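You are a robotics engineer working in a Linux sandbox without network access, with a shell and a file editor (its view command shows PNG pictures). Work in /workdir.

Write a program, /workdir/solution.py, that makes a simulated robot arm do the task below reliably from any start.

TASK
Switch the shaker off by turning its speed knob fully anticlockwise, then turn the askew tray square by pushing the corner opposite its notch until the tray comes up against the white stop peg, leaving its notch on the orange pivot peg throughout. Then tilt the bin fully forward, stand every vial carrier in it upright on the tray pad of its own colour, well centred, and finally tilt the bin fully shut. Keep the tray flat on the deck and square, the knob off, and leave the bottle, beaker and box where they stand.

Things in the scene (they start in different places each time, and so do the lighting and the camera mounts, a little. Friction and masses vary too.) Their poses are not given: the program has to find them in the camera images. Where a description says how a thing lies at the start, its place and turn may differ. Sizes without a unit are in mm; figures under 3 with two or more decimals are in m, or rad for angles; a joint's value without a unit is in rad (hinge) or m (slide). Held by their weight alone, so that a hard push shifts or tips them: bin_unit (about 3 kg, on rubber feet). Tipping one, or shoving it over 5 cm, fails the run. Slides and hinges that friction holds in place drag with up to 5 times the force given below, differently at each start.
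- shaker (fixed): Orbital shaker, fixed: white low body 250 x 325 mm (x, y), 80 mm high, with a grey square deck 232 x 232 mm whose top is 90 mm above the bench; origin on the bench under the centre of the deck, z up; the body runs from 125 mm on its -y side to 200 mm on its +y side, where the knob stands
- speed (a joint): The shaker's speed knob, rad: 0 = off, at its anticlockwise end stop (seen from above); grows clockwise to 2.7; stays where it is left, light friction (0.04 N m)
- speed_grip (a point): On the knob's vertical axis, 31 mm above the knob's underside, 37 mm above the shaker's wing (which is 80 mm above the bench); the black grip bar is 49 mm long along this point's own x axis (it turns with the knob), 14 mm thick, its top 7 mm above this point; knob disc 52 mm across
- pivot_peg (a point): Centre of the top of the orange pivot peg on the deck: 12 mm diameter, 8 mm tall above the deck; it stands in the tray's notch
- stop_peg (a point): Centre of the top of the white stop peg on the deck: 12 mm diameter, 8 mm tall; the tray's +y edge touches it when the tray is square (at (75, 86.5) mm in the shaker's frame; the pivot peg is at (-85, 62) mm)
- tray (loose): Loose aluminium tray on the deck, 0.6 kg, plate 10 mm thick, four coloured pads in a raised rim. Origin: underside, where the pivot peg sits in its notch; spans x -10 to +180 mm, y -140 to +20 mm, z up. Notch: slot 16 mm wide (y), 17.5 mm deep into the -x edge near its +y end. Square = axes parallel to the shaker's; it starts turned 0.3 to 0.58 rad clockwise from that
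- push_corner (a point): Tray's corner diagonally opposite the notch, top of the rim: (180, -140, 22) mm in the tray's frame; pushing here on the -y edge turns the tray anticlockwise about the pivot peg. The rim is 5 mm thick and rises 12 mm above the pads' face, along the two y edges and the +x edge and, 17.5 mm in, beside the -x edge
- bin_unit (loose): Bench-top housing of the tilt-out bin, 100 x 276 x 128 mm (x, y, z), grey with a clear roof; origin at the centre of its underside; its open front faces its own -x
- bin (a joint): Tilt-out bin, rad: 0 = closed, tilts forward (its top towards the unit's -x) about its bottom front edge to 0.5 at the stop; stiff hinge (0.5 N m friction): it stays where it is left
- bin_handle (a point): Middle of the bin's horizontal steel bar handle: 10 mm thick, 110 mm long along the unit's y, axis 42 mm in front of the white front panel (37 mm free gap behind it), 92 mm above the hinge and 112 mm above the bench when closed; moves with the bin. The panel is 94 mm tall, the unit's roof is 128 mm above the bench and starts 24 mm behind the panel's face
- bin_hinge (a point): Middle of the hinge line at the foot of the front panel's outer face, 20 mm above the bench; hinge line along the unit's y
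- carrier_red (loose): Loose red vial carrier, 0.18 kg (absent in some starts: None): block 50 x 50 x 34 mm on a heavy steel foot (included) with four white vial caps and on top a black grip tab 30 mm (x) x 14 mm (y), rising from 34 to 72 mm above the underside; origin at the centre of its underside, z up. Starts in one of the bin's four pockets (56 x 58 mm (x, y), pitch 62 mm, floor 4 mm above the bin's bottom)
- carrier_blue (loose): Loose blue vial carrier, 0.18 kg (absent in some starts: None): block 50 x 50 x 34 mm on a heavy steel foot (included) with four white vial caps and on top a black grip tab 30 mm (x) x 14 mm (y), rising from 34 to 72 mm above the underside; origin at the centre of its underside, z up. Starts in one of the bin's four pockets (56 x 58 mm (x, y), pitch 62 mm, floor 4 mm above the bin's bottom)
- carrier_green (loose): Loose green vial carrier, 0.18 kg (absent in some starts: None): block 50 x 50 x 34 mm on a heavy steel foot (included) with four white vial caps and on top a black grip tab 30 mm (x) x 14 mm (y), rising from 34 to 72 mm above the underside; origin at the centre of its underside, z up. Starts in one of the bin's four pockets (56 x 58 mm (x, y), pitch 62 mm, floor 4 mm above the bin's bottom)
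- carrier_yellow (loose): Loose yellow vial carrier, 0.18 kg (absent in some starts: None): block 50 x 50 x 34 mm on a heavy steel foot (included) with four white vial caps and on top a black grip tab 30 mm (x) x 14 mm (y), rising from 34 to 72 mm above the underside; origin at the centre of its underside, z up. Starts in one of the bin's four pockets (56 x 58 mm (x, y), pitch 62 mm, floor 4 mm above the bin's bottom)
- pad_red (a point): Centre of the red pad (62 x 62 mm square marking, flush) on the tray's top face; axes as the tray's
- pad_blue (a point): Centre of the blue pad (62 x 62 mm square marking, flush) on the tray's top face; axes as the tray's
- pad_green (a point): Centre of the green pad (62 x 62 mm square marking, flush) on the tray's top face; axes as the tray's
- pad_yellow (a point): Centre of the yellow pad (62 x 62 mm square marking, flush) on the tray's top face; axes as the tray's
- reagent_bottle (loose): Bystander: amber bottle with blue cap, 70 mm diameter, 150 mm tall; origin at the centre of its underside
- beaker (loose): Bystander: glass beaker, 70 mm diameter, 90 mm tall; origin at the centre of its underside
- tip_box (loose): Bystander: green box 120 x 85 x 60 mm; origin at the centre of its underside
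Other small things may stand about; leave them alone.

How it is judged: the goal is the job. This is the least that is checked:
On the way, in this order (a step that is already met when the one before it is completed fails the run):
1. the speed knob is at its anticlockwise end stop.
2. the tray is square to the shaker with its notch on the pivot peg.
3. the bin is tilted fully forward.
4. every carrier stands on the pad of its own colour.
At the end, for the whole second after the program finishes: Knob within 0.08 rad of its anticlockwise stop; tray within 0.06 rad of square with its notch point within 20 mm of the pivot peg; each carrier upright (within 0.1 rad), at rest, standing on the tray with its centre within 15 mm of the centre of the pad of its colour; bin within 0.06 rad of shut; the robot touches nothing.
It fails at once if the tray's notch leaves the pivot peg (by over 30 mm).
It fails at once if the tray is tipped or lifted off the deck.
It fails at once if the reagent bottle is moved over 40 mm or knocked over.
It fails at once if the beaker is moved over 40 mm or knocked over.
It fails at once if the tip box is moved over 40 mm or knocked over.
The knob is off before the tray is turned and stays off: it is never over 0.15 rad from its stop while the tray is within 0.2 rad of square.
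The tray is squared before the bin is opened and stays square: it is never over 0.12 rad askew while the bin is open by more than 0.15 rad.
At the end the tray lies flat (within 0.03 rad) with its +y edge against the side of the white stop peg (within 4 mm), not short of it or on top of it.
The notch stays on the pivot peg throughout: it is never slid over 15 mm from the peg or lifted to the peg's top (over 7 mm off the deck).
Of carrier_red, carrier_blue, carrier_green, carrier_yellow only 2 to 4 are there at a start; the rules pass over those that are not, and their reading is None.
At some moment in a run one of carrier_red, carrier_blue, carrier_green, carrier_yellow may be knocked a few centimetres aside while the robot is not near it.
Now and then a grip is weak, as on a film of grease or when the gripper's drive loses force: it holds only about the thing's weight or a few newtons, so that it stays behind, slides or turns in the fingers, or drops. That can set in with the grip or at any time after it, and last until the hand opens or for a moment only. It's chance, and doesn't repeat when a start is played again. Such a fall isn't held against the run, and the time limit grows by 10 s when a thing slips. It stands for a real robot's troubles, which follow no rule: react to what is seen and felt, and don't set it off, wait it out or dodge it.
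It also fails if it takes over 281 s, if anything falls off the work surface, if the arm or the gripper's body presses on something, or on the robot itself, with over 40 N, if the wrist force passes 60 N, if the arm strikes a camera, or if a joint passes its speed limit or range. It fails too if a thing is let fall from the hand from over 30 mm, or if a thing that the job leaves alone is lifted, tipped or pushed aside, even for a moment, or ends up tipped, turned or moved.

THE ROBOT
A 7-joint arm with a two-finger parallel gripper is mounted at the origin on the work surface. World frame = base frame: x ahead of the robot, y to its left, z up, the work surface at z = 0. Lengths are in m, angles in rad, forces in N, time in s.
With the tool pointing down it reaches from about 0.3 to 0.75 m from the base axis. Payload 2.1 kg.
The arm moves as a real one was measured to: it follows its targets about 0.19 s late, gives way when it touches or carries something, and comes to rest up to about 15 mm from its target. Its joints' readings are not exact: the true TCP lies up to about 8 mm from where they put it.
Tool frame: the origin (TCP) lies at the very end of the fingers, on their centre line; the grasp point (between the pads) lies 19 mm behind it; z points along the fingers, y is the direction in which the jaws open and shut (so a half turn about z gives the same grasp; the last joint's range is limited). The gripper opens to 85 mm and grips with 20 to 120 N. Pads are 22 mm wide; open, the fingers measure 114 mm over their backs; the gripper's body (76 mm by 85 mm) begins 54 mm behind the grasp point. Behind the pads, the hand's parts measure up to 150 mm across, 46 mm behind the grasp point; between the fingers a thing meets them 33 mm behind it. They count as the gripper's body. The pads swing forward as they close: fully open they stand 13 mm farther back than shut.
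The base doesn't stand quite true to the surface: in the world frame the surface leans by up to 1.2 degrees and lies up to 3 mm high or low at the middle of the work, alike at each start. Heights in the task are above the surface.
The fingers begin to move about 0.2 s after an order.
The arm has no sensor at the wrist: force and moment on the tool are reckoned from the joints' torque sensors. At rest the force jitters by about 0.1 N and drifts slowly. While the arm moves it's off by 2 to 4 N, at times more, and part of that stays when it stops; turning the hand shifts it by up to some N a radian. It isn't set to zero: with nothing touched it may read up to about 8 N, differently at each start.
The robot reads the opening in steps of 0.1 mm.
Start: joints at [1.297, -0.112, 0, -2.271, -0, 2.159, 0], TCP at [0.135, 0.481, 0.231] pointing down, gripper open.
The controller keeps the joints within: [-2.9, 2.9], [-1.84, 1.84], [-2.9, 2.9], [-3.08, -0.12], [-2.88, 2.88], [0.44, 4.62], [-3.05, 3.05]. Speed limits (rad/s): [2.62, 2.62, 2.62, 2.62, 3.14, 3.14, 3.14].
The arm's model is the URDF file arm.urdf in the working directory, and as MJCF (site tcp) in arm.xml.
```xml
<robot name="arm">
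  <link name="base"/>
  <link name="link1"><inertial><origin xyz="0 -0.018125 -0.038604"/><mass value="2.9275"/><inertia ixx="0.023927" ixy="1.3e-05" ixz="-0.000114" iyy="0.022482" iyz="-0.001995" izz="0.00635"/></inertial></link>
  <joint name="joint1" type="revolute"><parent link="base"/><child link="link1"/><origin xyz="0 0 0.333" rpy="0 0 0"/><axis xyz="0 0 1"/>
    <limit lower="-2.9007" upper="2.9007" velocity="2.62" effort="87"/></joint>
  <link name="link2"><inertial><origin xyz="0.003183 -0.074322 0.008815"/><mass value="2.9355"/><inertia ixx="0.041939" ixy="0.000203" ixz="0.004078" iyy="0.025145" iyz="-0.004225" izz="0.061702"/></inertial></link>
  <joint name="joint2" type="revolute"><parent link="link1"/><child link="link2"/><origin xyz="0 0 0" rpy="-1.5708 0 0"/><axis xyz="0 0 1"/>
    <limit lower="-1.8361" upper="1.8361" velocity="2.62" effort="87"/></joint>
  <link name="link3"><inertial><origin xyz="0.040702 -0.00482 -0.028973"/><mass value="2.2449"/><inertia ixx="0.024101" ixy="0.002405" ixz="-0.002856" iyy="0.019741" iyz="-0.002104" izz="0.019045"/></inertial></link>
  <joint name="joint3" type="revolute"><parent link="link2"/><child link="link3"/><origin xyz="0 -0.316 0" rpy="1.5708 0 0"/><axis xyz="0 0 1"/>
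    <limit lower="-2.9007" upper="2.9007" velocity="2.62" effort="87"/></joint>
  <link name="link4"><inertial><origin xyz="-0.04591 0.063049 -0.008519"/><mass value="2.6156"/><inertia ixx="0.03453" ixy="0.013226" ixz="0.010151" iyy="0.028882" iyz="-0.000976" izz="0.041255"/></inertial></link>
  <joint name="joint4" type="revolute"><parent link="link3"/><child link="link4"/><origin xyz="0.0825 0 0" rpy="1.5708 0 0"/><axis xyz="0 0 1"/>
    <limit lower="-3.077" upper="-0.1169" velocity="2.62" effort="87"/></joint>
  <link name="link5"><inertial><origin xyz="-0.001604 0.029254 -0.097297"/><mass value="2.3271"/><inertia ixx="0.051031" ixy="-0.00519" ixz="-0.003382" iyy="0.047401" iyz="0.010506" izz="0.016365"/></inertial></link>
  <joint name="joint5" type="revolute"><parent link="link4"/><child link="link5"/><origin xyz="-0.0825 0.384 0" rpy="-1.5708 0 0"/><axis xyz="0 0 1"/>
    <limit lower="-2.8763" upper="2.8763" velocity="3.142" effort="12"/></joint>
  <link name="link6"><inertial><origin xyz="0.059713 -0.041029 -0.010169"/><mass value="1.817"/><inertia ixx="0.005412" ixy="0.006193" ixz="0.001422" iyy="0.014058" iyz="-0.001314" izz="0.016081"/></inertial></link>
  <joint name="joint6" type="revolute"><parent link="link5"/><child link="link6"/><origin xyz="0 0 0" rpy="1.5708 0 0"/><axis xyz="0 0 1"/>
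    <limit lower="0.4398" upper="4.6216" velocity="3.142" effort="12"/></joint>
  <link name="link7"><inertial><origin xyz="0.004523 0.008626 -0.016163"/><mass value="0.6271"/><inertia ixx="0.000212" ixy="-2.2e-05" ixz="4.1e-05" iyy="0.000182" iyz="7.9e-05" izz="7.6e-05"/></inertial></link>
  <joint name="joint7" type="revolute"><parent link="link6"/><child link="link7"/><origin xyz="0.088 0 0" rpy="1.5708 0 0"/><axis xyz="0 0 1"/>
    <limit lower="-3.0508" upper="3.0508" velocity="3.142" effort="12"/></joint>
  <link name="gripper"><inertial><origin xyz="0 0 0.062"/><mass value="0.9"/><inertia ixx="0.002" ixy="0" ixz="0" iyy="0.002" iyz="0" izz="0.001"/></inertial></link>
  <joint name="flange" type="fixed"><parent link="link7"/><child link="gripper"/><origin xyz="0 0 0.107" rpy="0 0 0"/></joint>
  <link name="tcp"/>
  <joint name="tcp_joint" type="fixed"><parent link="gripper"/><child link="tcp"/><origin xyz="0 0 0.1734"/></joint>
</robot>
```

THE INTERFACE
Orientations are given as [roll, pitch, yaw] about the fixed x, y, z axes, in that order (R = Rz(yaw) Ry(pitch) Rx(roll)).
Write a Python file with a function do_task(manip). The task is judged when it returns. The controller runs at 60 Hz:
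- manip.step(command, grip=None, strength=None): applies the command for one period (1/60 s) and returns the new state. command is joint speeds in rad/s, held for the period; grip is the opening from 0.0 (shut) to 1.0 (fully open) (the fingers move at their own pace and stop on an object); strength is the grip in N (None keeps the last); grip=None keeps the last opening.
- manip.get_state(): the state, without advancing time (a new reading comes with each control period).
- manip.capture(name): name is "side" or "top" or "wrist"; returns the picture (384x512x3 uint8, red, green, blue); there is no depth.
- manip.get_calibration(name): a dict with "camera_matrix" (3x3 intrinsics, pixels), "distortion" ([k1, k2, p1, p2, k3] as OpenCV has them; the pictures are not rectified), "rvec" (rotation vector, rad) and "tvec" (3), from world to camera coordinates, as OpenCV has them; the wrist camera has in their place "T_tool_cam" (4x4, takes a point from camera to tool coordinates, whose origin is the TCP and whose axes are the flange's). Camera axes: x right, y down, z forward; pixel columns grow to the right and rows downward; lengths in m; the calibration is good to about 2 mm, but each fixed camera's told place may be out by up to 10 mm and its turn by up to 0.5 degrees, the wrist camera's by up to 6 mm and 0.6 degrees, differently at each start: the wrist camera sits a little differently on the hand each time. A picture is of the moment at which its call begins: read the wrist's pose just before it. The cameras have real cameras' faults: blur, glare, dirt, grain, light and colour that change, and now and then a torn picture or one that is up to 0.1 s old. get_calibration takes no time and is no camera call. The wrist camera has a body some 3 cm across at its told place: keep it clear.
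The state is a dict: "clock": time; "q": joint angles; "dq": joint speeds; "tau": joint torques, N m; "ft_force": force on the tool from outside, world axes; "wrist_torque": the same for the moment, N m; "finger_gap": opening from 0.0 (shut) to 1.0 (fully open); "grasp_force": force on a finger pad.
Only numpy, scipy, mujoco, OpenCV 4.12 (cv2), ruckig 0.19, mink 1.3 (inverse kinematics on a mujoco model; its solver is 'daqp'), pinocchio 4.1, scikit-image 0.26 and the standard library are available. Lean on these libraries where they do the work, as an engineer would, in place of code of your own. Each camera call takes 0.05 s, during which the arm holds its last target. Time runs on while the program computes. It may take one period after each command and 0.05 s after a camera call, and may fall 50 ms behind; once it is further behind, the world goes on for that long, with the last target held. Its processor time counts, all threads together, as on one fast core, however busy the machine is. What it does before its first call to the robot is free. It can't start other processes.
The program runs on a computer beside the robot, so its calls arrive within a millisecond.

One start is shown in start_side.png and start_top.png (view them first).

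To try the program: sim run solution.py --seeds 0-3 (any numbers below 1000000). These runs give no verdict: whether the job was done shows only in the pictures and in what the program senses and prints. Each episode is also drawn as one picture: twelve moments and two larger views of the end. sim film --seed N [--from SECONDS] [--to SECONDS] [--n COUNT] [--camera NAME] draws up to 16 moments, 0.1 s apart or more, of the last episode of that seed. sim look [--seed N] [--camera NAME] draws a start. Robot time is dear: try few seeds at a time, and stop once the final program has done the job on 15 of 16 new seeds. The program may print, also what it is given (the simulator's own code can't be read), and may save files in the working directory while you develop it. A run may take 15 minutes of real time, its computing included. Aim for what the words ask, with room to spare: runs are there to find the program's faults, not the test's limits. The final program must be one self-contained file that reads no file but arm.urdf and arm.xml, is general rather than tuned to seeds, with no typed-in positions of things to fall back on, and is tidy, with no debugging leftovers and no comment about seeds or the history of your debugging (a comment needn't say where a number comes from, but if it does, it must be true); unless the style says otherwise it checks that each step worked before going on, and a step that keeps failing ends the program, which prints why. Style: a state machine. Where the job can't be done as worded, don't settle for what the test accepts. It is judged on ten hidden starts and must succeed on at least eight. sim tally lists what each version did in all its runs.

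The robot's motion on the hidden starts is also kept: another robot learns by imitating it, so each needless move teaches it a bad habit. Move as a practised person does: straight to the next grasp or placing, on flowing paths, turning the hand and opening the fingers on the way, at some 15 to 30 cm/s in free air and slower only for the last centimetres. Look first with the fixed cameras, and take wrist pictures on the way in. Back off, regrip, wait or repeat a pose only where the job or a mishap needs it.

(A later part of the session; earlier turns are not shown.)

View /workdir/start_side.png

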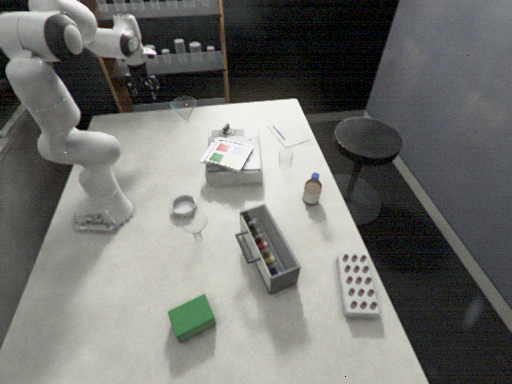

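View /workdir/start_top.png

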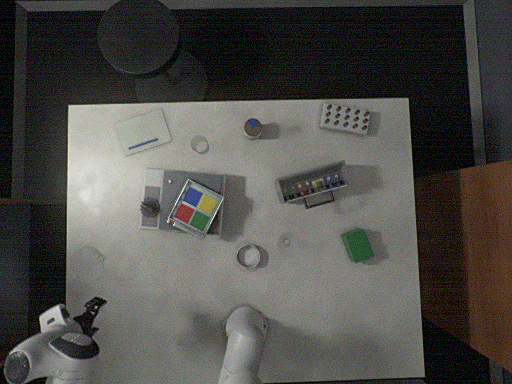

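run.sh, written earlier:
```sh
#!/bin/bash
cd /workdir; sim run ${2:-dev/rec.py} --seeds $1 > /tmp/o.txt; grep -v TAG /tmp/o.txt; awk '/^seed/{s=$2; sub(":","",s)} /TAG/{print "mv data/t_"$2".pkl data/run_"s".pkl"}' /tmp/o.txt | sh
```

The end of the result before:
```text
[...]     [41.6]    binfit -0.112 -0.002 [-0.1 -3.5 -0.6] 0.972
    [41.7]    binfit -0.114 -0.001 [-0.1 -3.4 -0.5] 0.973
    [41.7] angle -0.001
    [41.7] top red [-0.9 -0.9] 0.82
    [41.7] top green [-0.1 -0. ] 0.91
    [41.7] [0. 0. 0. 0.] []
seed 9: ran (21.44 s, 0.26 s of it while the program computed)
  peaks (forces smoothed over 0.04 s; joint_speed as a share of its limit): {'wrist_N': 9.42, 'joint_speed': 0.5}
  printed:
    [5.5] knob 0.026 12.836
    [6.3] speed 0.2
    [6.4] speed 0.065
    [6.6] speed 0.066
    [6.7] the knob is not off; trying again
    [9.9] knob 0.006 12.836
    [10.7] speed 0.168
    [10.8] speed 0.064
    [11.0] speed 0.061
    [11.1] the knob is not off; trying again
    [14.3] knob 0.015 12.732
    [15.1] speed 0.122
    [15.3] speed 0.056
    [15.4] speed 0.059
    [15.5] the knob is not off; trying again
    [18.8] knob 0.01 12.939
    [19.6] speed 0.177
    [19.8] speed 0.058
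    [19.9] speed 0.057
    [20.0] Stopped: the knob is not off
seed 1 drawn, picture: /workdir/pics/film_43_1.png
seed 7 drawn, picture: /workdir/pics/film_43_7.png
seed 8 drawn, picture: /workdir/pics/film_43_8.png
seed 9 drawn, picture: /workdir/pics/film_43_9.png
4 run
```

```bash
cd /workdir && sim film --seed 7 --from 37.5 --to 41 --n 12 --camera side; ls -la data/run_7.pkl data/t_*; python dev/lg.py 7 38 41 6
```

```text
picture: /workdir/pics/part_2_7.png
ls: cannot access 'data/run_7.pkl': No such file or directory
ls: cannot access 'data/t_*': No such file or directory
Traceback (most recent call last):
  File "/workdir/dev/lg.py", line 2, in <module>
    d=load(sys.argv[1]); a,b=float(sys.argv[2]),float(sys.argv[3]); st=int(sys.argv[4]); np.set_printoptions(precision=1)
  File "/workdir/dev/show.py", line 20, in load
    d=pickle.load(open(f'/workdir/data/run_{s}.pkl','rb'))
                  ~~~~^^^^^^^^^^^^^^^^^^^^^^^^^^^^^^^^^^^
FileNotFoundError: [Errno 2] No such file or directory: '/workdir/data/run_7.pkl'
```

View /workdir/pics/part_2_7.png

```bash
cd /workdir && ls -la data | head -20; grep -n "TAG\|^seed" /tmp/o.txt
```

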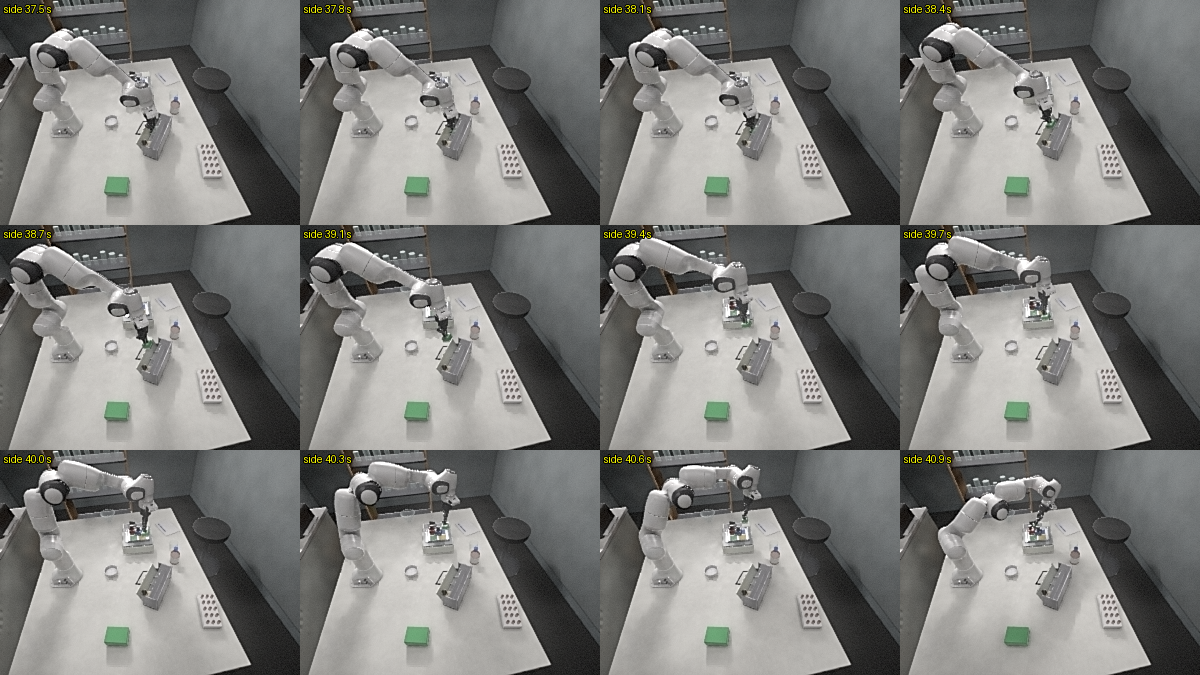

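```text
total 457564
drwxr-xr-x 2 agent agent     4096 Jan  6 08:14 .
drwxr-xr-x 5 agent agent     4096 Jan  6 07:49 ..
-rw-r--r-- 1 agent agent  7621189 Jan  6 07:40 p1_491.pkl
-rw-r--r-- 1 agent agent 38557037 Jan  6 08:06 run_0.pkl
-rw-r--r-- 1 agent agent 67108864 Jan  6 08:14 run_1.pkl
-rw-r--r-- 1 agent agent 48700729 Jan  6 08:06 run_2.pkl
-rw-r--r-- 1 agent agent 46188588 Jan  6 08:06 run_3.pkl
-rw-r--r-- 1 agent agent 21892108 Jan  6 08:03 run_4.pkl
-rw-r--r-- 1 agent agent 21891099 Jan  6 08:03 run_5.pkl
-rw-r--r-- 1 agent agent 16046617 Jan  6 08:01 run_6.pkl
-rw-r--r-- 1 agent agent 39969255 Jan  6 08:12 run_8.pkl
-rw-r--r-- 1 agent agent 33039285 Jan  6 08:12 run_9.pkl
-rw-r--r-- 1 agent agent  5310531 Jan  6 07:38 start_0.pkl
-rw-r--r-- 1 agent agent  5310531 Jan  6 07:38 start_1.pkl
-rw-r--r-- 1 agent agent  5310531 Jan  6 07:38 start_10.pkl
-rw-r--r-- 1 agent agent  5310531 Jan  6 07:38 start_11.pkl
-rw-r--r-- 1 agent agent  5310531 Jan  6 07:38 start_12.pkl
-rw-r--r-- 1 agent agent  5310531 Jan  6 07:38 start_13.pkl
-rw-r--r-- 1 agent agent  5310531 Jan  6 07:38 start_14.pkl
1:seed 1: stopped at 114.56 s: the program stopped with an error, or used up its computing time (114.56 s, 1.91 s of it while the program computed)
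303:    TAG 553950
304:seed 7: stopped at 40.94 s: the force at the wrist passed 60 N (40.94 s, 0.16 s of it while the program computed)
337:seed 8: ran (43.23 s, 0.3 s of it while the program computed)
375:    TAG 806873
376:seed 9: ran (21.44 s, 0.26 s of it while the program computed)
399:    TAG 323510
400:seed 1 drawn, picture: /workdir/pics/film_43_1.png
401:seed 7 drawn, picture: /workdir/pics/film_43_7.png
402:seed 8 drawn, picture: /workdir/pics/film_43_8.png
403:seed 9 drawn, picture: /workdir/pics/film_43_9.png
```

```bash
cd /workdir && cat dev/tsurvey.py; cat > /tmp/a.py <<'E'
import sys; sys.path.insert(0,'/workdir/dev')
from show import *
for s in range(24):
    d=pickle.load(open(f'/workdir/data/start_{s}.pkl','rb'))
    J=Job(Fake(d)); J.survey(); a=J.arm
    def ik(h):
        a.ik.update(np.array([.4,.3,0,-1.8,0,2.1,0]))
        a.reach.set_target(mink.SE3.from_matrix(h@FLIP))
        for _ in range(60): a.ik.integrate_inplace(mink.solve_ik(a.ik,[a.reach,a.unrolled],DT,'daqp',1e-2 if _<40 else 1e-5,limits=a.limits),DT)
        return a.ik.q
    tr=J.shaker@PIVOT
    o=[ik(tr@at(*PAD[c],98)@TAB@at(pitch=SLANT))[3] for c in PAD]
    pk=[ik(tilted(J.hinge,.5)@p@TAB@at(pitch=SLANT))[[3,5]] for p in (POCKETS[0],POCKETS[3])]
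    print(s,J.shaker[:2,3],'%.2f'%yaw_of(J.shaker),J.hinge[:2,3],'%.2f'%yaw_of(J.hinge),np.array(o),pk[0],pk[1],ik(J.post_hand(0)@at(z=110))[3].round(2))
E
python /tmp/a.py
```

```text
from show import *
import solution as S
o=[]
for s in range(24):
    d=pickle.load(open(f'data/start_{s}.pkl','rb')); j=Job(Fake(d)); Q=[]
    def f2(*a,**k): r=fit(*a,**k); Q.append(r[1]); return r
    S.fit=f2; t=time.process_time(); j.survey(); t=time.process_time()-t
    pic=j.top.shoot(count=2); sp=j.measure_speed(pic,j.shaker@KNOB)
    print(s,np.array(Q),'%.2f s'%t,j.shaker[:2,3],'%.3f askew %.3f'%(yaw_of(j.shaker),yaw_of(j.shaker)-yaw_of(j.tray)),j.hinge[:2,3],'%.2f'%yaw_of(j.hinge),sp)
    o.append(show(pic,np.vstack([moved(j.shaker,SHAKER),moved(j.tray,PADS),moved(j.hinge,BIN)]),(120,140,380,250),2.4))
grid(o,3)
0 [0.523 0.219] -0.15 [ 0.515 -0.232] 0.16 [-1.749 -1.437 -1.881 -1.589] [-2.487  2.795] [-2.098  2.615] -1.83
1 [0.504 0.268] 0.13 [ 0.583 -0.126] -0.34 [-1.733 -1.387 -1.824 -1.496] [-2.164  2.702] [-2.258  2.75 ] -1.45
2 [0.502 0.223] -0.13 [ 0.576 -0.147] 0.23 [-1.824 -1.532 -1.95  -1.672] [-2.365  2.77 ] [-2.027  2.607] -1.66
3 [0.484 0.209] 0.02 [ 0.543 -0.334] -0.14 [-1.912 -1.621 -1.999 -1.716] [-2.196  2.715] [-1.881  2.559] -1.4
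4 [0.533 0.232] -0.14 [ 0.578 -0.118] -0.24 [-1.682 -1.349 -1.82  -1.513] [-2.222  2.73 ] [-2.252  2.745] -1.51
5 [0.53  0.248] -0.08 [ 0.576 -0.122] 0.01 [-1.665 -1.319 -1.797 -1.478] [-2.315  2.77 ] [-2.158  2.691] -1.59
6 [0.509 0.219] -0.04 [ 0.593 -0.21 ] 0.16 [-1.803 -1.491 -1.909 -1.611] [-2.251  2.726] [-1.876  2.544] -1.49
7 [0.515 0.251] -0.08 [ 0.542 -0.211] -0.59 [-1.722 -1.399 -1.854 -1.553] [-2.183  2.7  ] [-2.337  2.779] -1.52
8 [0.499 0.255] 0.08 [ 0.557 -0.253] -0.23 [-1.776 -1.449 -1.872 -1.56 ] [-2.226  2.738] [-2.082  2.664] -1.46
9 [0.541 0.224] 0.08 [ 0.496 -0.165] -0.16 [-1.667 -1.29  -1.752 -1.396] [-2.519  2.841] [-2.408  2.784] -1.87
10 [0.534 0.217] -0.11 [ 0.615 -0.211] -0.32 [-1.706 -1.372 -1.832 -1.52 ] [-2.015  2.652] [-2.004  2.647] -1.13
11 [0.476 0.23 ] -0.15 [ 0.56  -0.191] -0.38 [-1.907 -1.641 -2.036 -1.779] [-2.211  2.725] [-2.245  2.743] -1.49
12 [0.496 0.265] -0.10 [ 0.538 -0.331] -0.07 [-1.769 -1.47  -1.908 -1.627] [-2.234  2.722] [-1.874  2.547] -1.46
13 [0.541 0.263] -0.08 [ 0.622 -0.19 ] -0.54 [-1.584 -1.207 -1.729 -1.391] [-1.903  2.588] [-2.098  2.686] -1.04
14 [0.528 0.231] 0.11 [ 0.512 -0.311] -0.05 [-1.71  -1.349 -1.788 -1.445] [-2.354  2.763] [-1.998  2.592] -1.64
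15 [0.521 0.254] -0.14 [ 0.531 -0.264] -0.35 [-1.69  -1.368 -1.838 -1.541] [-2.266  2.753] [-2.18   2.709] -1.53
16 [0.506 0.22 ] -0.05 [ 0.586 -0.207] 0.04 [-1.812 -1.504 -1.92  -1.626] [-2.247  2.737] [-1.96   2.594] -1.48
17 [0.52  0.217] -0.05 [ 0.581 -0.251] -0.02 [-1.763 -1.438 -1.871 -1.563] [-2.206  2.721] [-1.909  2.574] -1.41
18 [0.508 0.245] -0.13 [ 0.465 -0.189] -0.08 [-1.762 -1.46  -1.9   -1.616] [-2.627  2.871] [-2.425  2.771] -1.99
19 [0.511 0.264] -0.13 [ 0.614 -0.252] -0.64 [-1.714 -1.403 -1.862 -1.574] [-1.843  2.563] [-2.049  2.667] -0.9
20 [0.495 0.223] 0.01 [ 0.529 -0.323] -0.61 [-1.849 -1.544 -1.945 -1.652] [-2.1    2.682] [-2.149  2.707] -1.32
21 [0.537 0.249] -0.13 [ 0.478 -0.36 ] -0.53 [-1.631 -1.281 -1.778 -1.461] [-2.248  2.746] [-2.159  2.7  ] -1.5
22 [0.497 0.212] 0.04 [ 0.617 -0.136] 0.36 [-1.861 -1.555 -1.946 -1.649] [-2.256  2.717] [-1.828  2.513] -1.51
23 [0.525 0.234] -0.13 [ 0.528 -0.273] 0.00 [-1.712 -1.388 -1.848 -1.547] [-2.368  2.771] [-2.028  2.607] -1.66
```

```bash
cd /workdir && cat > /tmp/e.py <<'E'
import sys; sys.path.insert(0,'/workdir/dev')
from ed import *
rep('''mink.FrameTask("tcp", "site", 1.0, 1.0)''','''mink.FrameTask("tcp", "site", 4.0, 1.0)''')
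rep('''        self.limits = [mink.ConfigurationLimit(self.model, min_distance_from_limits=0.1)]''','''        self.model.jnt_range[3, 1] = -0.65      # the elbow stays bent, clear of its singularity
        self.limits = [mink.ConfigurationLimit(self.model, gain=0.1, min_distance_from_limits=0.1)]''')
between('''PARKING =''','''
# The bin's frame has''','')
# knob check
between('''        for _ in range(3):
            speed''','''    # -------------------------------------------------------------- tray''','''        return self.check_knob

    def check_knob(self):
        for _ in range(4):
            _, quality, _, speed = self.measure_shaker(self.glance())
            print('speed', speed, quality)
            if quality > 0.4 and speed is not None:
                if speed < 0.05:
                    return self.push_tray
                self.speed = speed
            self.arm.wait(0.12)
        return self.retry(self.reach_knob, "the knob is not off")

''')
between('''    def measure_bin(''','''    def read_pockets''','''    def fit_bin(self, pic, angle, play, swing):
        """Fit the bin near `angle` give or take `swing`, its hinge within about `play` mm.

        Returns (the post's frame, quality, the hinge's frame, angle).
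        """
        def frames(p):
            hinge = self.hinge @ frame(p[:3], p[3], 0, p[4])
            return hinge, tilted(hinge, angle + p[5])

        # Which of the panel's edges show depends on the side from which the camera sees it.
        x = (np.linalg.inv(tilted(self.hinge, angle)) @ pic.pose)[0, 3]
        outline = np.vstack([BIN, PANEL_FACE]) if x < -0.08 else BIN if x < 0.005 else BAR
        spread = [play / 1000, play / 1000, play / 2000, 0.04, 0.008, swing]
        p, quality = fit(pic, lambda p: moved(frames(p)[1], outline), spread, search=30, zooms=(0.96, 1, 1.04))
        hinge, bin_frame = frames(p)
        print('   binfit', x, angle + p[5], p[:3] * 1000, quality)
        return bin_frame @ POST, quality, hinge, angle + p[5]

    def measure_bin(self, pic):
        """Fit the bin where it is thought to be or, failing that, at any angle; note what its pockets hold."""
        if not self.bin_touched:
            seen = self.fit_bin(pic, 0.0, 12, 0.003)
        else:
            seen = self.fit_bin(pic, self.bin_angle, 3, 0.1)
            if seen[1] < 0.65:
                seen = best_fit([seen] + [self.fit_bin(pic, angle, 3, 0.1) for angle in (0.05, 0.25, 0.45)])
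        _, quality, hinge, angle = seen
        if quality > 0.6:
            self.read_pockets(pic, tilted(hinge, angle))
        return seen

''')
rep('''ANY_ANGLE = np.linspace(0, BIN_OPEN, 21)
''','')
rep('''        angles, play = (ANY_ANGLE, 3) if self.bin_touched else ([0.0], 12)
        seen = self.sight(lambda pic: self.measure_bin(pic, angles, play))''','''        seen = self.sight(self.measure_bin)''')
rep('''self.sight(lambda pic: self.measure_bin(pic, ANY_ANGLE, 4))''','''self.sight(self.measure_bin)''')
rep('''self.measure_bin(pic, ANY_ANGLE, 3)''','''self.measure_bin(pic)''')
rep('''def search_carrier(''','''def best_fit(fits):
    """Of several (frame, quality, ...) the one of highest quality."""
    return max(fits, key=lambda fitted: fitted[1])


def search_carrier(''')
rep('''max(fits, key=lambda fitted: fitted[1])
        print''','''best_fit(fits)
        print''')
rep('''max((carrier, quality), fit_frame(pic, slipped, outline, spread, search=9), key=lambda fitted: fitted[1])''','''best_fit([(carrier, quality), fit_frame(pic, slipped, outline, spread, search=9)])''')
between('''        if not seen:
            if colour in self.in_bin() or''','''    def pick_stray''','''        if not seen:
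            if colour in self.in_bin() or colour in self.handled:
                self.lost[colour] = pocket[:3, 3]
            return self.retry(self.choose, f"the {colour} carrier cannot be made out in its pocket")
        carrier, quality, self.bin_angle = seen
        print('pick', colour, quality, self.bin_angle, (np.linalg.inv(pocket) @ carrier)[:3, 3] * 1000)
        if self.bin_angle < BIN_OPEN - 0.06 and not self.handled:
            return self.retry(self.open_bin, "the bin did not come fully forward")
        self.watch_tray()
        if self.blocked(colour):
            return self.retry(self.choose, f"the {colour} pad is not free")
        self.source = number, carrier
        if not self.take(carrier, grip, DRAW):
            return self.retry(self.choose, f"the {colour} carrier cannot be gripped")
        self.pockets[number] = 0
        self.watch_tray()
        return self.put_back if self.blocked(colour) else self.carry

    def put_back(self):
        """Return the carrier to its pocket, since something is in the way on its pad."""
        number, carrier = self.source
        self.arm.go(carrier @ at(1.5, 0, DRAW) @ np.linalg.inv(self.held))
        self.arm.run(0.1)
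        self.close_in(carrier @ at(x=1.5) @ np.linalg.inv(self.held))
        self.withdraw(30, 100)
        self.pockets[number] = np.array(list(PAD)) == self.colour
        self.watch_tray()
        return self.retry(self.choose, f"the {self.colour} pad is not free")

''')
rep('''TAB = at(z=49)      # where the fingertips take a carrier
''','''TAB = at(z=49)      # where the fingertips take a carrier
DRAW = 112          # how far a carrier is drawn out of its pocket to clear the panel
''')
rep('''        if self.source is None:
            self.lost''','''        if self.source is None or colour not in self.in_bin():
            self.lost''')
rep('''        self.standing[colour] = carrier
        return self.pick_stray

''','''        self.standing[colour] = carrier
        return self.choose

''')
rep('''        near = np.linalg.norm((self.pad(self.colour) - carrier)[:2, 3]) < 0.045
        return 48 if near and not self.blocked(self.colour) else 88''','''        return 48 if np.linalg.norm((self.pad(self.colour) - carrier)[:2, 3]) < 0.045 else 88''')
between('''    def measure_spot''','''    def measure_held''','''    def measure_pad(self, pic, carrier):
        """The frame of the carrier's pad, from as much of the four pads as the carriers leave in view."""
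        for other in [carrier, *self.standing.values()]:
            hide_carrier(pic, other)
        outline = moved(np.linalg.inv(at(*PAD[self.colour], 10)), PADS)
        return fit_frame(pic, self.pad(self.colour), outline, (6, 6, 3, 0.015, 0.003, 0.003), search=24)

''')
between('''    def carry(self)''','''def do_task''','''    def carry(self):
        """Bring the carrier over its pad, and see on the way down how the two lie."""
        arm, colour = self.arm, self.colour

        def measure(pic):
            hand = pic.pose @ np.linalg.inv(self.wrist.mount)
            carrier, seen = self.measure_held(pic, hand)
            pad, quality = self.measure_pad(pic, carrier)
            return pad, min(quality, seen), np.linalg.inv(hand) @ carrier

        height = self.clearance(arm.goal @ self.held)
        over = self.pad(colour) @ at(z=height) @ np.linalg.inv(self.held)
        arm.go(frame(UP * (over - arm.goal)[2, 3]) @ arm.goal, 0.2)
        arm.go(over)
        arm.run(0.3)
        arm.go(frame(-0.0004 * height * UP) @ over, 0.05)
        arm.wait(0.25)
        seen = self.sight(measure)
        if not seen:
            return self.retry(self.carry, f"the {colour} carrier and its pad cannot be made out")
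        pad, quality, held = seen
        print('place', quality, (pad - self.pad(colour))[:3, 3] * 1000, (np.linalg.inv(self.held) @ held)[:3, 3] * 1000, (np.linalg.inv(self.held) @ held)[0, 2], arm.gap)
        self.tray, self.held = pad @ np.linalg.inv(at(*PAD[colour], 10)), held
        return self.set_down

    def set_down(self):
        arm, colour = self.arm, self.colour
        pad = self.pad(colour)
        arm.go(pad @ at(z=8) @ np.linalg.inv(self.held), 0.1)
        rest = arm.force[2]
        if not arm.run(0.15, until=lambda: arm.force[2] - rest > 10):
            arm.go(pad @ at(z=-12) @ np.linalg.inv(self.held), 0.025)
            arm.wait(0.3)
            rest = arm.force[2]
            arm.run(until=lambda: arm.force[2] - rest > 2.5 and arm.velocity[2] > -0.008)
        arm.relax()
        height = (arm.hand @ self.held - pad)[2, 3]
        print('down', (np.linalg.inv(pad) @ arm.hand @ self.held)[:3, 3] * 1000)
        if height > 0.025 and self.source:
            arm.go(frame(0.055 * UP) @ arm.goal, 0.2)
            arm.run(0.2)
            return self.put_back
        if height > 0.01:
            return self.retry(self.carry, f"the {colour} carrier met something above its pad")
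        arm.release(30)
        arm.go(frame(0.07 * UP) @ arm.goal, 0.2)
        arm.run(0.3)
        pic = self.glance()
        carrier, seen = fit_frame(pic, pad, CARRIER[colour], (6, 6, 1, 0.05, 0.01, 0.01), search=15)
        seen_pad, quality = self.measure_pad(pic, carrier)
        # A poor picture leaves the check to the top camera.
        self.standing[colour] = pad @ np.linalg.inv(seen_pad) @ carrier if min(seen, quality) > 0.6 else pad
        print('stands', (np.linalg.inv(seen_pad) @ carrier)[:3, 3] * 1000, seen, quality)
        if self.astray(colour):
            return self.retry(self.choose, f"the {colour} carrier stands off centre")
        return self.choose


''')
save()
E
python /tmp/e.py && python - <<'E'
s=open('/workdir/dev/rec.py').read()
s=s.replace("""    if patch: patch(S)
    try: S.do_task(m)
    except Exception: traceback.print_exc(file=sys.stdout)
    tag='%06d'%(abs(m.get_calibration('top')['rvec'][2])*1e8%1e6); print('TAG',tag)
    for p in pics: p.rgb=p.rgb.astype(np.float16)
""","""    tag='%06d'%(abs(m.get_calibration('top')['rvec'][2])*1e8%1e6); print('TAG',tag)
    if patch: patch(S)
    try: S.do_task(m)
    except BaseException: traceback.print_exc(file=sys.stdout)
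    for p in pics: p.rgb=(np.clip(p.rgb/1.6,0,1)**.5*255+.5).astype(np.uint8)
    del pics[70:]
""").replace("*a:builtins.print(","*a:None if 'binfit' in str(a[0]) and a[-1]>.75 else builtins.print(")
open('/workdir/dev/rec.py','w').write(s)
s=open('/workdir/dev/show.py').read()
s=s.replace("p.rgb=p.rgb.astype(np.float32)","p.rgb=(p.rgb.astype(np.float32)/255)**2*1.6 if p.rgb.dtype==np.uint8 else p.rgb.astype(np.float32)")
open('/workdir/dev/show.py','w').write(s)
E
python -c "
import sys; sys.path.insert(0,'dev')
from show import *
for s in (0,2,3,8,9):
  d=load(s); J=Job.__new__(Job); J.__dict__.update(d['job'])
  Q=np.array([l['q'] for l in d['log']]); print(s,Q.min(0),Q.max(0))
  for i in sorted({f[0] for f in d['fits'] if f[1] in('turn_knob','run') and f[0]>0}):
    r=J.measure_shaker(d['pics'][i]); print(i,r[1],r[3],(r[0]-J.shaker@KNOB)[:3,3])
"
```

```text
0 [-0.761 -0.271 -0.133 -2.653 -0.173  1.631 -2.424] [ 1.297  0.489  0.172 -1.408  0.704  2.863  0.458]
4 0.38160512003593455 -0.0427078917562824 [-0.001  0.001  0.001]
2 [-0.527 -0.16  -0.091 -2.609 -0.127  1.691 -2.408] [ 1.297  0.488  0.235 -1.564  0.592  2.939  0.482]
4 0.3800285634190408 -0.007613684735275603 [-0.001  0.001  0.   ]
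3 [-0.818 -0.175 -0.045 -2.485 -0.095  1.55  -2.545] [ 1.297  0.695  0.292 -1.25   0.348  2.947  0.352]
4 0.43292204232307974 -0.04408271021544169 [-0.002  0.001  0.001]
8 [-0.539 -0.158 -0.017 -2.557 -0.045  1.599 -2.546] [ 1.297  0.632  0.134 -1.354  0.141  3.018  0.362]
4 0.46407164404798684 0.021703360841200187 [-0.001  0.    -0.001]
5 0.46717136424372596 0.00969213462280645 [-0. -0.  0.]
9 [ 0.638 -0.11  -0.002 -2.274 -0.     2.118 -2.635] [ 1.297  0.365  0.006 -1.856  0.009  2.366  0.   ]
4 0.5713719272629428 0.07783550497202142 [-0.001  0.002  0.004]
5 0.74942685021895 0.021884126689828667 [-0.     0.001  0.004]
6 0.8138208418704319 0.02526621837452457 [-0.     0.001  0.004]
9 0.6102776473136953 0.03519355016463651 [-0.001  0.002  0.004]
10 0.7815616734133343 0.021677926935485748 [-0.     0.001  0.004]
11 0.7859551056882087 0.024325261924640844 [-0.     0.001  0.004]
14 0.6314855420257718 0.03167670619747549 [-0.001  0.002  0.004]
15 0.7857307519799368 0.016400403312048416 [-0.     0.001  0.004]
16 0.7943123362385489 0.023804151191611854 [-0.     0.001  0.004]
20 0.5852736035336176 0.07511217384224526 [-0.001  0.002  0.005]
21 0.7912446764588915 0.018815897434979197 [-0.001  0.001  0.004]
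22 0.8005880767714734 0.0212948917710888 [-0.     0.001  0.004]
```

```bash
cd /workdir && python -c "
import sys; sys.path.insert(0,'dev')
from show import *
o=[]
for s,I in ((0,[4]),(3,[4]),(8,[5]),(9,[4,5,6])):
  d=load(s); J=Job.__new__(Job); J.__dict__.update(d['job']); 
  if s!=9: J.tray=J.shaker@PIVOT@frame(yaw=-.4)
  for i in I:
    r=J.measure_shaker(d['pics'][i]); o.append(show(d['pics'][i],np.vstack([moved(r[0]@np.linalg.inv(KNOB),SHAKER),moved(r[2],PADS),moved(r[0]@frame(yaw=KNOB_OFF-r[3]),POINTER)]),k=1.25,text='%.3f %.2f'%(d['pics'][i].pose[2,3],r[1])))
grid(o,3)
"
```

View /tmp/a.png

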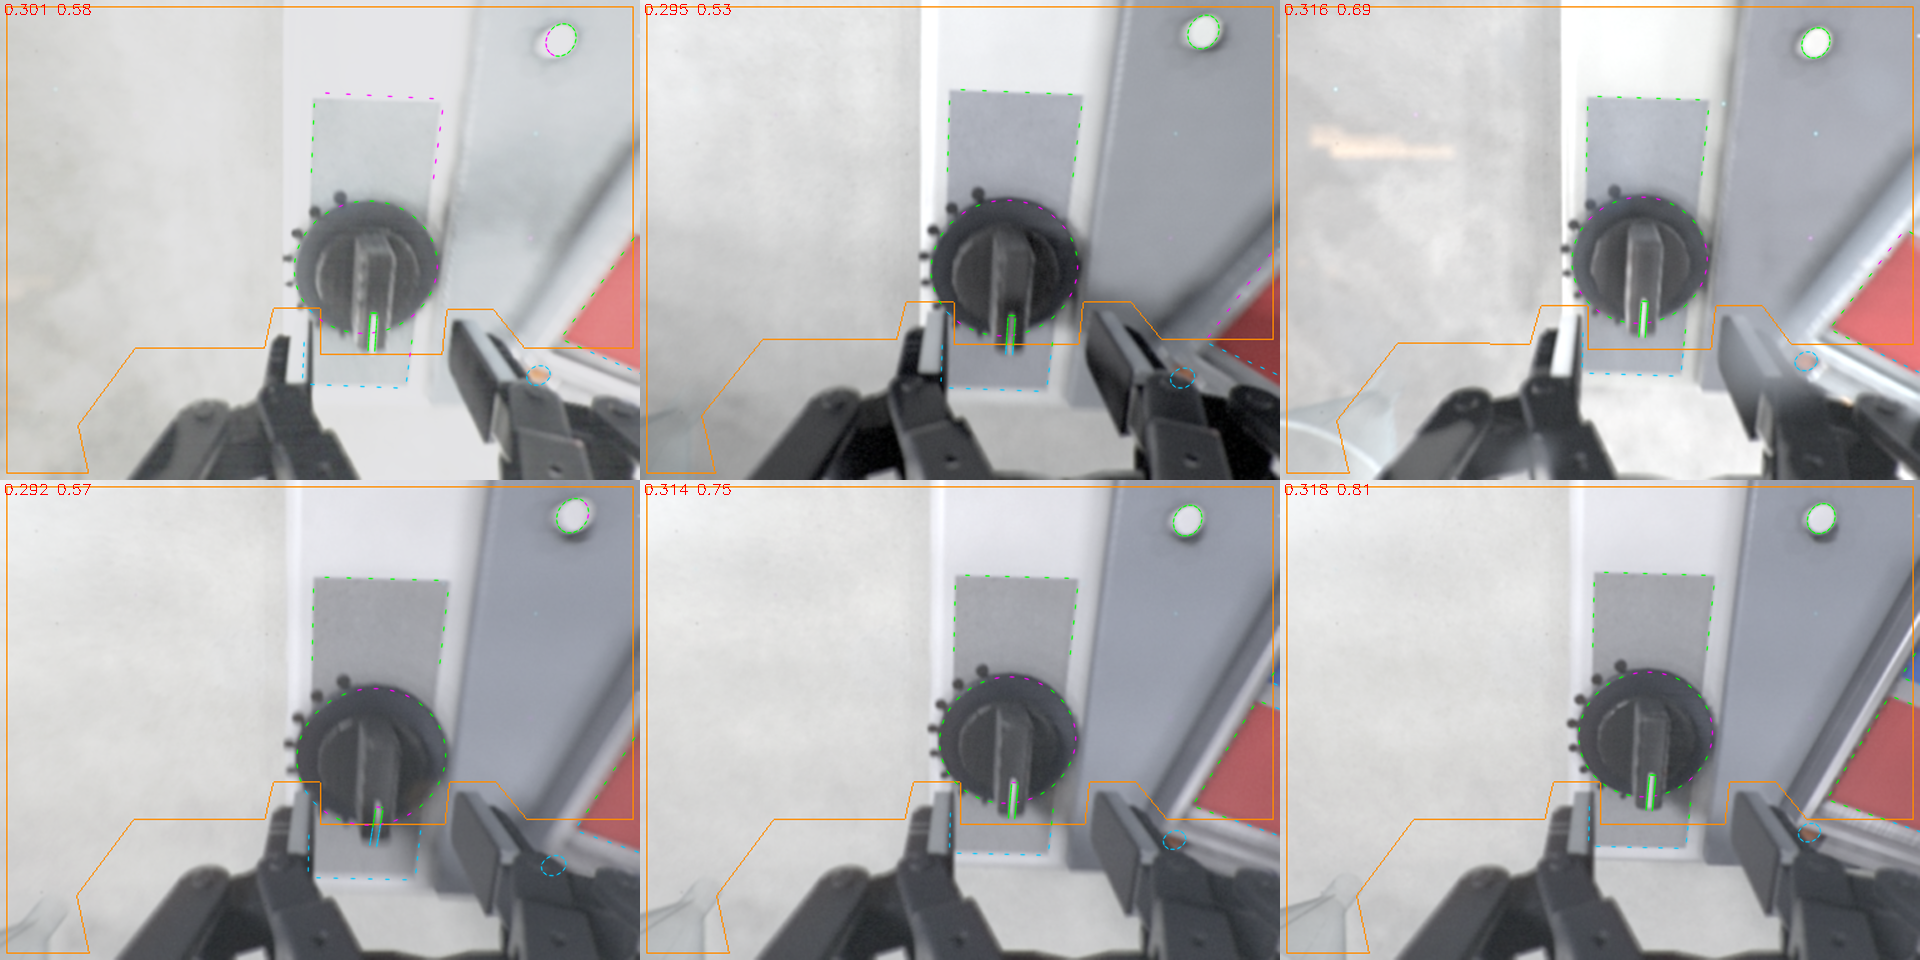

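```bash
cd /workdir && cat > /tmp/e.py <<'E'
import sys; sys.path.insert(0,'/workdir/dev')
from ed import *
rep('''        for _ in range(4):
            _, quality''','''        for _ in range(4):
            self.arm.wait(0.15)
            _, quality''')
rep('''            self.arm.wait(0.12)
''','')
rep('if speed < 0.05:','if speed < 0.06:')
rep('[0.1, 0.001, 0.001]','[0.15, 0.003, 0.003]')
save()
E
python /tmp/e.py; dev/run.sh 1,7,9,10
```

```text
seed 1: ran (63.24 s, 0.29 s of it while the program computed)
  peaks (forces smoothed over 0.04 s; joint_speed as a share of its limit): {'wrist_N': 16.99, 'joint_speed': 0.56}
  printed:
    [5.6] knob 0.027 12.836
    [6.5] speed -0.007 0.697
    [10.2] tray -0.018
    [12.2] askew 0.001 1.0
    [16.0] bin 0.0 0.505 5.486
    [16.8] [0.9 0.3 0.5 0.1] ['red', 'green', 'yellow']
    [17.9] pick red 0.745 0.481 [-2.   4.2 -0. ]
    [21.9] place 0.788 [-1.4 -7.8 -2.6] [0.1 0.  0.8] -0.027 12.732
    [23.2] down [-0.3 -0.4 -2.5]
    [24.1] stands [ 1.5 -1.   1.2] 0.788 0.972
    [24.1] [0.  0.6 0.5 0.1] ['green', 'yellow']
    [26.2]    binfit 0.016 0.552 [-3.5  0.8  0.3] 0.65
    [26.3]    binfit 0.015 0.537 [ 1.2  2.5 -0.9] 0.729
    [26.4] pick green 0.794 0.512 [-3.5  2.3  0.7]
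    [26.4] top red [ 0.8 -1.5] 0.84
    [28.6] top red [ 0.8 -1.5] 0.84
    [30.6] place 0.821 [-1.5 -0.9 -0.8] [-0.6  0.  -0.7] 0.001 12.732
    [31.8] down [-0.9  0.4 -2.5]
    [32.7] stands [ 0.5 -1.4  0.8] 0.684 0.962
    [32.7] [0.  0.6 0.  0.1] ['yellow']
    [34.5] pick yellow 0.784 0.49 [-2.8  3.6  0.4]
    [34.6] top red [-1.1 -2.4] 0.84
    [34.6] top green [ 1.1 -1. ] 0.88
    [36.7] top red [-1.1 -2.4] 0.84
    [36.7] top green [ 1.1 -1. ] 0.88
    [38.6] place 0.751 [-0.3 -1.7 -1.5] [ 0.4 -0.1 -1.1] -0.023 12.732
    [39.8] down [-0.6 -0.3 -1.9]
    [40.7] stands [ 0.6 -1.   0.2] 0.738 0.931
    [40.7] [0.1 0.  0.1 0.1] []
    [42.5] top red [-2.4 11.2] 0.88
    [42.6]   moved red [-2.3 11.4] -0.14 0.88
    [42.6] top green [ 1.4 -5.4] 0.17
    [42.6]   moved green [-13.4  20.9] -0.108 0.9
    [42.6] top yellow [ 0.2 -1.4] 0.89
    [42.6] [0.1 0.1 0.1 0.1] ['green', 'red']
    [44.4] stray green 0.812 [-11.   25.    0.8] 0.078 0.041
    [47.0] place 0.725 [-1.1  4.2 -0.1] [-0.5 -0.   0.3] 0.002 12.732
    [48.0] down [ 0.3 -0.4  1.1]
    [48.9] stands [ 0.6 -1.2 -0.5] 0.707 0.949
    [48.9] [0.1 0.1 0.1 0.1] ['red']
    [49.8] stray red 0.682 [ 5.3 13.1  1. ] 0.048 0.035
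    [52.3] place 0.75 [2.1 0.6 2. ] [ 5.8 -0.1  3.8] -0.189 12.732
    [53.5] down [-0.4 -0.   5. ]
    [54.4] stands [-6.5  0.6 -0.3] 0.813 0.922
    [54.4] [0.1 0.1 0.1 0.1] []
    [56.3] top yellow [1.8 4.1] 0.89
    [56.3] top green [ 2.6 -0.1] 0.9
    [56.3] top red [ 1. -1.] 0.88
    [59.6] bin 0.48 -0.015 5.693
    [61.7] angle 0.005
    [61.8] top yellow [1.9 4.1] 0.89
    [61.8] top green [ 2.6 -0.1] 0.9
    [61.8] top red [ 1. -1.] 0.88
    [61.8] [0. 0. 0. 0.] []
seed 7: ran (70.17 s, 0.32 s of it while the program computed)
  peaks (forces smoothed over 0.04 s; joint_speed as a share of its limit): {'wrist_N': 18.02, 'joint_speed': 0.56}
  printed:
    [6.2] knob 0.019 12.836
    [7.2] speed -0.01 0.812
    [10.5] tray -0.021
    [12.8] askew 0.005 1.0
    [16.8] bin 0.0 0.531 5.797
    [17.6] [0.8 0.1 0.6 0.5] ['red', 'blue', 'yellow']
    [18.7] pick red 0.738 0.474 [-1.   4.4 -0.2]
    [23.0] place 0.819 [-1.7 -6.5 -2.2] [-0.8  0.3  2. ] -0.024 12.732
    [24.2] down [-0.3 -0.4 -2.2]
    [25.1] stands [ 1.8 -0.   1.5] 0.849 1.0
    [25.1] [0.  0.5 0.7 0.6] ['blue', 'green', 'yellow']
    [27.6] pick blue 0.82 0.495 [-3.1  4.   1.3]
    [27.7] top red [ 0.8 -1. ] 0.84
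    [29.8] top red [ 0.8 -1. ] 0.84
    [32.2] place 0.815 [-0.6 -2.  -1.1] [-0.8  0.1  0.6] -0.002 12.732
    [33.4] down [-0.8 -0.  -1.2]
    [34.3] stands [ 1.1 -0.1 -0.3] 0.701 0.989
    [34.3] [0.  0.4 0.  0.5] ['green', 'yellow']
    [36.6] pick green 0.708 0.476 [-2.3  4.7  0.6]
    [36.6] top red [-6.1 -4. ] 0.89
    [36.7]   moved red [-6.1 -4. ] -0.103 0.88
    [36.7] top blue [4.  7.4] 0.33
    [36.8]   moved blue [-26.7 -22.1] -0.33 0.85
    [36.8] the green pad is not free; trying again
    [36.8] [0.1 0.4 0.1 0.5] ['blue', 'green', 'yellow']
    [39.0] stray blue 0.814 [-25.5 -21.9  -1.5] -0.353 0.033
    [41.7] place 0.796 [-0.9  2.1  1.6] [-1.3  0.   2.1] -0.004 12.836
    [42.7] down [-0.2 -0.2 -0.8]
    [43.5] stands [-0.3 -0.4 -0.2] 0.731 0.99
    [43.5] [0.1 0.4 0.1 0.5] ['green', 'yellow']
    [45.9] pick green 0.736 0.474 [-2.4  4.8  0.5]
    [45.9] top red [-1.2  1.9] 0.87
    [45.9] top blue [-0.  -0.3] 0.79
    [48.0] top red [-1.3  1.9] 0.86
    [48.0] top blue [-0.  -0.3] 0.79
    [50.0] place 0.784 [-1.8 -0.5 -1.8] [-0.6  0.3  1.6] -0.026 12.732
    [51.2] down [-0.4 -0.4 -0.6]
    [52.1] stands [ 0.2 -0.5  0.6] 0.787 0.894
    [52.1] [0.  0.  0.  0.5] ['yellow']
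    [54.6] pick yellow 0.785 0.516 [-3.8  2.9  2.1]
    [54.6] top red [-2.9  0.6] 0.85
    [54.6] top blue [-1.8 -1.7] 0.8
    [54.6] top green [ 0.9 -0.5] 0.89
    [56.8] top red [-2.9  0.6] 0.85
    [56.8] top blue [-1.8 -1.6] 0.8
    [56.8] top green [ 0.8 -0.5] 0.89
    [59.2] place 0.702 [ 0.6 -1.8 -0.4] [-1.3  0.3 -0.6] 0.015 12.732
    [60.4] down [-1.  -0.  -1.2]
    [61.2] stands [ 1.  -0.7  0. ] 0.726 0.867
    [61.2] [0. 0. 0. 0.] []
    [63.2] top red [-1.7 -0.7] 0.85
    [63.2] top blue [-0.7 -3.4] 0.78
    [63.2] top green [ 1.5 -2. ] 0.89
    [63.2] top yellow [ 0.  -0.2] 0.91
    [66.5] bin 0.484 -0.003 5.9
    [68.6] angle 0.01
    [68.7] top red [-1.7 -0.7] 0.87
    [68.7] top blue [-0.7 -3.4] 0.79
    [68.7] top green [ 1.5 -2. ] 0.89
    [68.7] top yellow [-0.  -0.2] 0.89
    [68.7] [0. 0. 0. 0.] []
seed 9: ran (59.51 s, 0.28 s of it while the program computed)
  peaks (forces smoothed over 0.04 s; joint_speed as a share of its limit): {'wrist_N': 18.75, 'joint_speed': 0.49}
  printed:
    [5.5] knob 0.029 12.836
    [6.4] speed -0.0 0.727
    [9.8] tray -0.006
    [11.8] askew 0.009 1.0
    [15.7] bin 0.0 0.531 5.693
    [16.5] [0.1 0.2 0.4 0.3] ['red', 'green', 'yellow']
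    [17.7] pick red 0.824 0.511 [-3.3  2.1  0.3]
    [22.3] place 0.841 [-3.7 -5.3 -2.1] [ 0.5  0.3 -0.9] 0.018 12.732
    [23.6] down [-0.6  0.5 -1.4]
    [24.5] stands [-0.2 -1.1  0.9] 0.769 0.971
    [24.5] [0.  0.3 0.  0.3] ['green', 'yellow']
    [27.0] pick green 0.814 0.516 [-4.8  3.4  1.5]
    [27.1] top red [ 0.4 -0.1] 0.87
    [29.2] top red [0.3 0. ] 0.87
    [31.6] place 0.691 [-1.3 -0.9  0. ] [ 1.   0.4 -0.7] 0.014 12.629
    [32.8] down [-0.8 -0.1 -0.6]
    [33.6] stands [-0.4 -1.8  1.2] 0.691 0.658
    [33.6] [0.  0.3 0.1 0. ] ['yellow']
    [35.5] pick yellow 0.871 0.491 [-2.8  4.7 -0.5]
    [35.6] top red [-1.  -0.9] 0.87
    [35.6] top green [ 0.3 -0.3] 0.88
    [37.8] top red [-0.9 -1.1] 0.86
    [37.8] top green [ 0.3 -0.3] 0.88
    [39.9] place 0.754 [-0.5 -1.1 -2.1] [ 1.9  0.2 -0.9] -0.009 12.836
    [41.0] down [-0.9 -0.4 -0.7]
    [41.9] stands [-0.3 -1.2  0.2] 0.71 0.795
    [41.9] [0. 0. 0. 0.] []
    [44.1] top red [-4.7 -1.6] 0.85
    [44.1] top green [-5.1 -0.4] 0.89
    [44.1]   moved green [-5.  -0.4] 0.23 0.88
    [44.1] top yellow [ 3.8 -0.8] 0.23
    [44.2]   moved yellow [-23.7  32.1] 0.065 0.86
    [44.2] [0.1 0.  0.1 0.1] ['yellow']
    [46.1] stray yellow 0.718 [-21.3  34.8  -0.3] 0.159 0.031
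    [48.8] place 0.534 [0.3 2.4 0.1] [-0.2  0.3  1.7] 0.005 12.836
    [49.7] down [ 0.  -0.8  0.9]
    [50.6] stands [ 1.3 -1.7 -1.6] 0.604 0.648
    [50.6] [0.1 0.  0.1 0.1] []
    [52.6] top red [-4.6  0.2] 0.85
    [52.6] top green [0.7 1.9] 0.89
    [52.6] top yellow [-0.9 -0.4] 0.83
    [55.9] bin 0.491 -0.002 5.693
    [58.0] angle -0.012
    [58.0] top red [-4.6  0.3] 0.85
    [58.0] top green [0.8 1.8] 0.89
    [58.0] top yellow [-0.9 -0.3] 0.85
    [58.0] [0. 0. 0. 0.] []
seed 10: ran (50.04 s, 0.31 s of it while the program computed)
  peaks (forces smoothed over 0.04 s; joint_speed as a share of its limit): {'wrist_N': 18.5, 'joint_speed': 0.56}
  printed:
    [5.7] knob 0.024 12.732
    [6.6] speed -0.008 0.757
    [10.0] tray -0.015
    [12.1] askew 0.007 1.0
    [16.0] bin 0.0 0.533 5.693
    [16.8] [0.7 0.5 0.4 0.1] ['blue', 'green', 'yellow']
    [17.9] pick blue 0.771 0.472 [-1.7  3.6 -0.4]
    [22.0] place 0.839 [-4.  -8.4 -3. ] [0.7 0.2 0.6] -0.025 12.732
    [23.5] down [ 0.1  0.3 -1.5]
    [24.3] stands [ 1.4 -0.7  0.5] 0.755 0.948
    [24.3] [0.  0.6 0.4 0.1] ['green', 'yellow']
    [26.7] pick green 0.853 0.506 [-3.   2.1  0.4]
    [26.8] top blue [-0.1 -1.1] 0.81
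    [28.9] top blue [-0. -1.] 0.83
    [31.0] place 0.908 [-1.   1.3 -1.5] [ 0.1 -0.  -0.2] 0.005 12.732
    [32.2] down [-0.8  0.1  0.3]
    [33.0] stands [ 0.7 -1.1  1.3] 0.749 0.993
    [33.0] [0.  0.6 0.  0.1] ['yellow']
    [35.0] pick yellow 0.784 0.484 [-2.4  3.7  0.3]
    [35.1] top blue [-1.4 -0.2] 0.8
    [35.1] top green [ 1.  -0.5] 0.88
    [37.2] top blue [-1.5 -0.2] 0.81
    [37.2] top green [ 1.  -0.5] 0.89
    [39.1] place 0.824 [-0.9 -1.5 -1.2] [ 0.2  0.1 -0. ] -0.012 12.732
    [40.2] down [-0.5  0.1  1.1]
    [41.1] stands [ 0.9 -0.6  0.3] 0.742 0.938
    [41.1] [0.  0.  0.1 0.1] []
    [43.0] top blue [-2. -2.] 0.8
    [43.0] top green [ 0.2 -2. ] 0.87
    [43.0] top yellow [ 0.2 -1.2] 0.9
    [46.3] bin 0.482 -0.008 5.693
    [48.5] angle -0.004
    [48.5] top blue [-2. -2.] 0.81
    [48.5] top green [ 0.3 -2.1] 0.89
    [48.5] top yellow [ 0.2 -1.1] 0.9
    [48.5] [0. 0. 0. 0.] []
seed 1 drawn, picture: /workdir/pics/film_47_1.png
seed 7 drawn, picture: /workdir/pics/film_47_7.png
seed 9 drawn, picture: /workdir/pics/film_47_9.png
seed 10 drawn, picture: /workdir/pics/film_47_10.png
4 run
```

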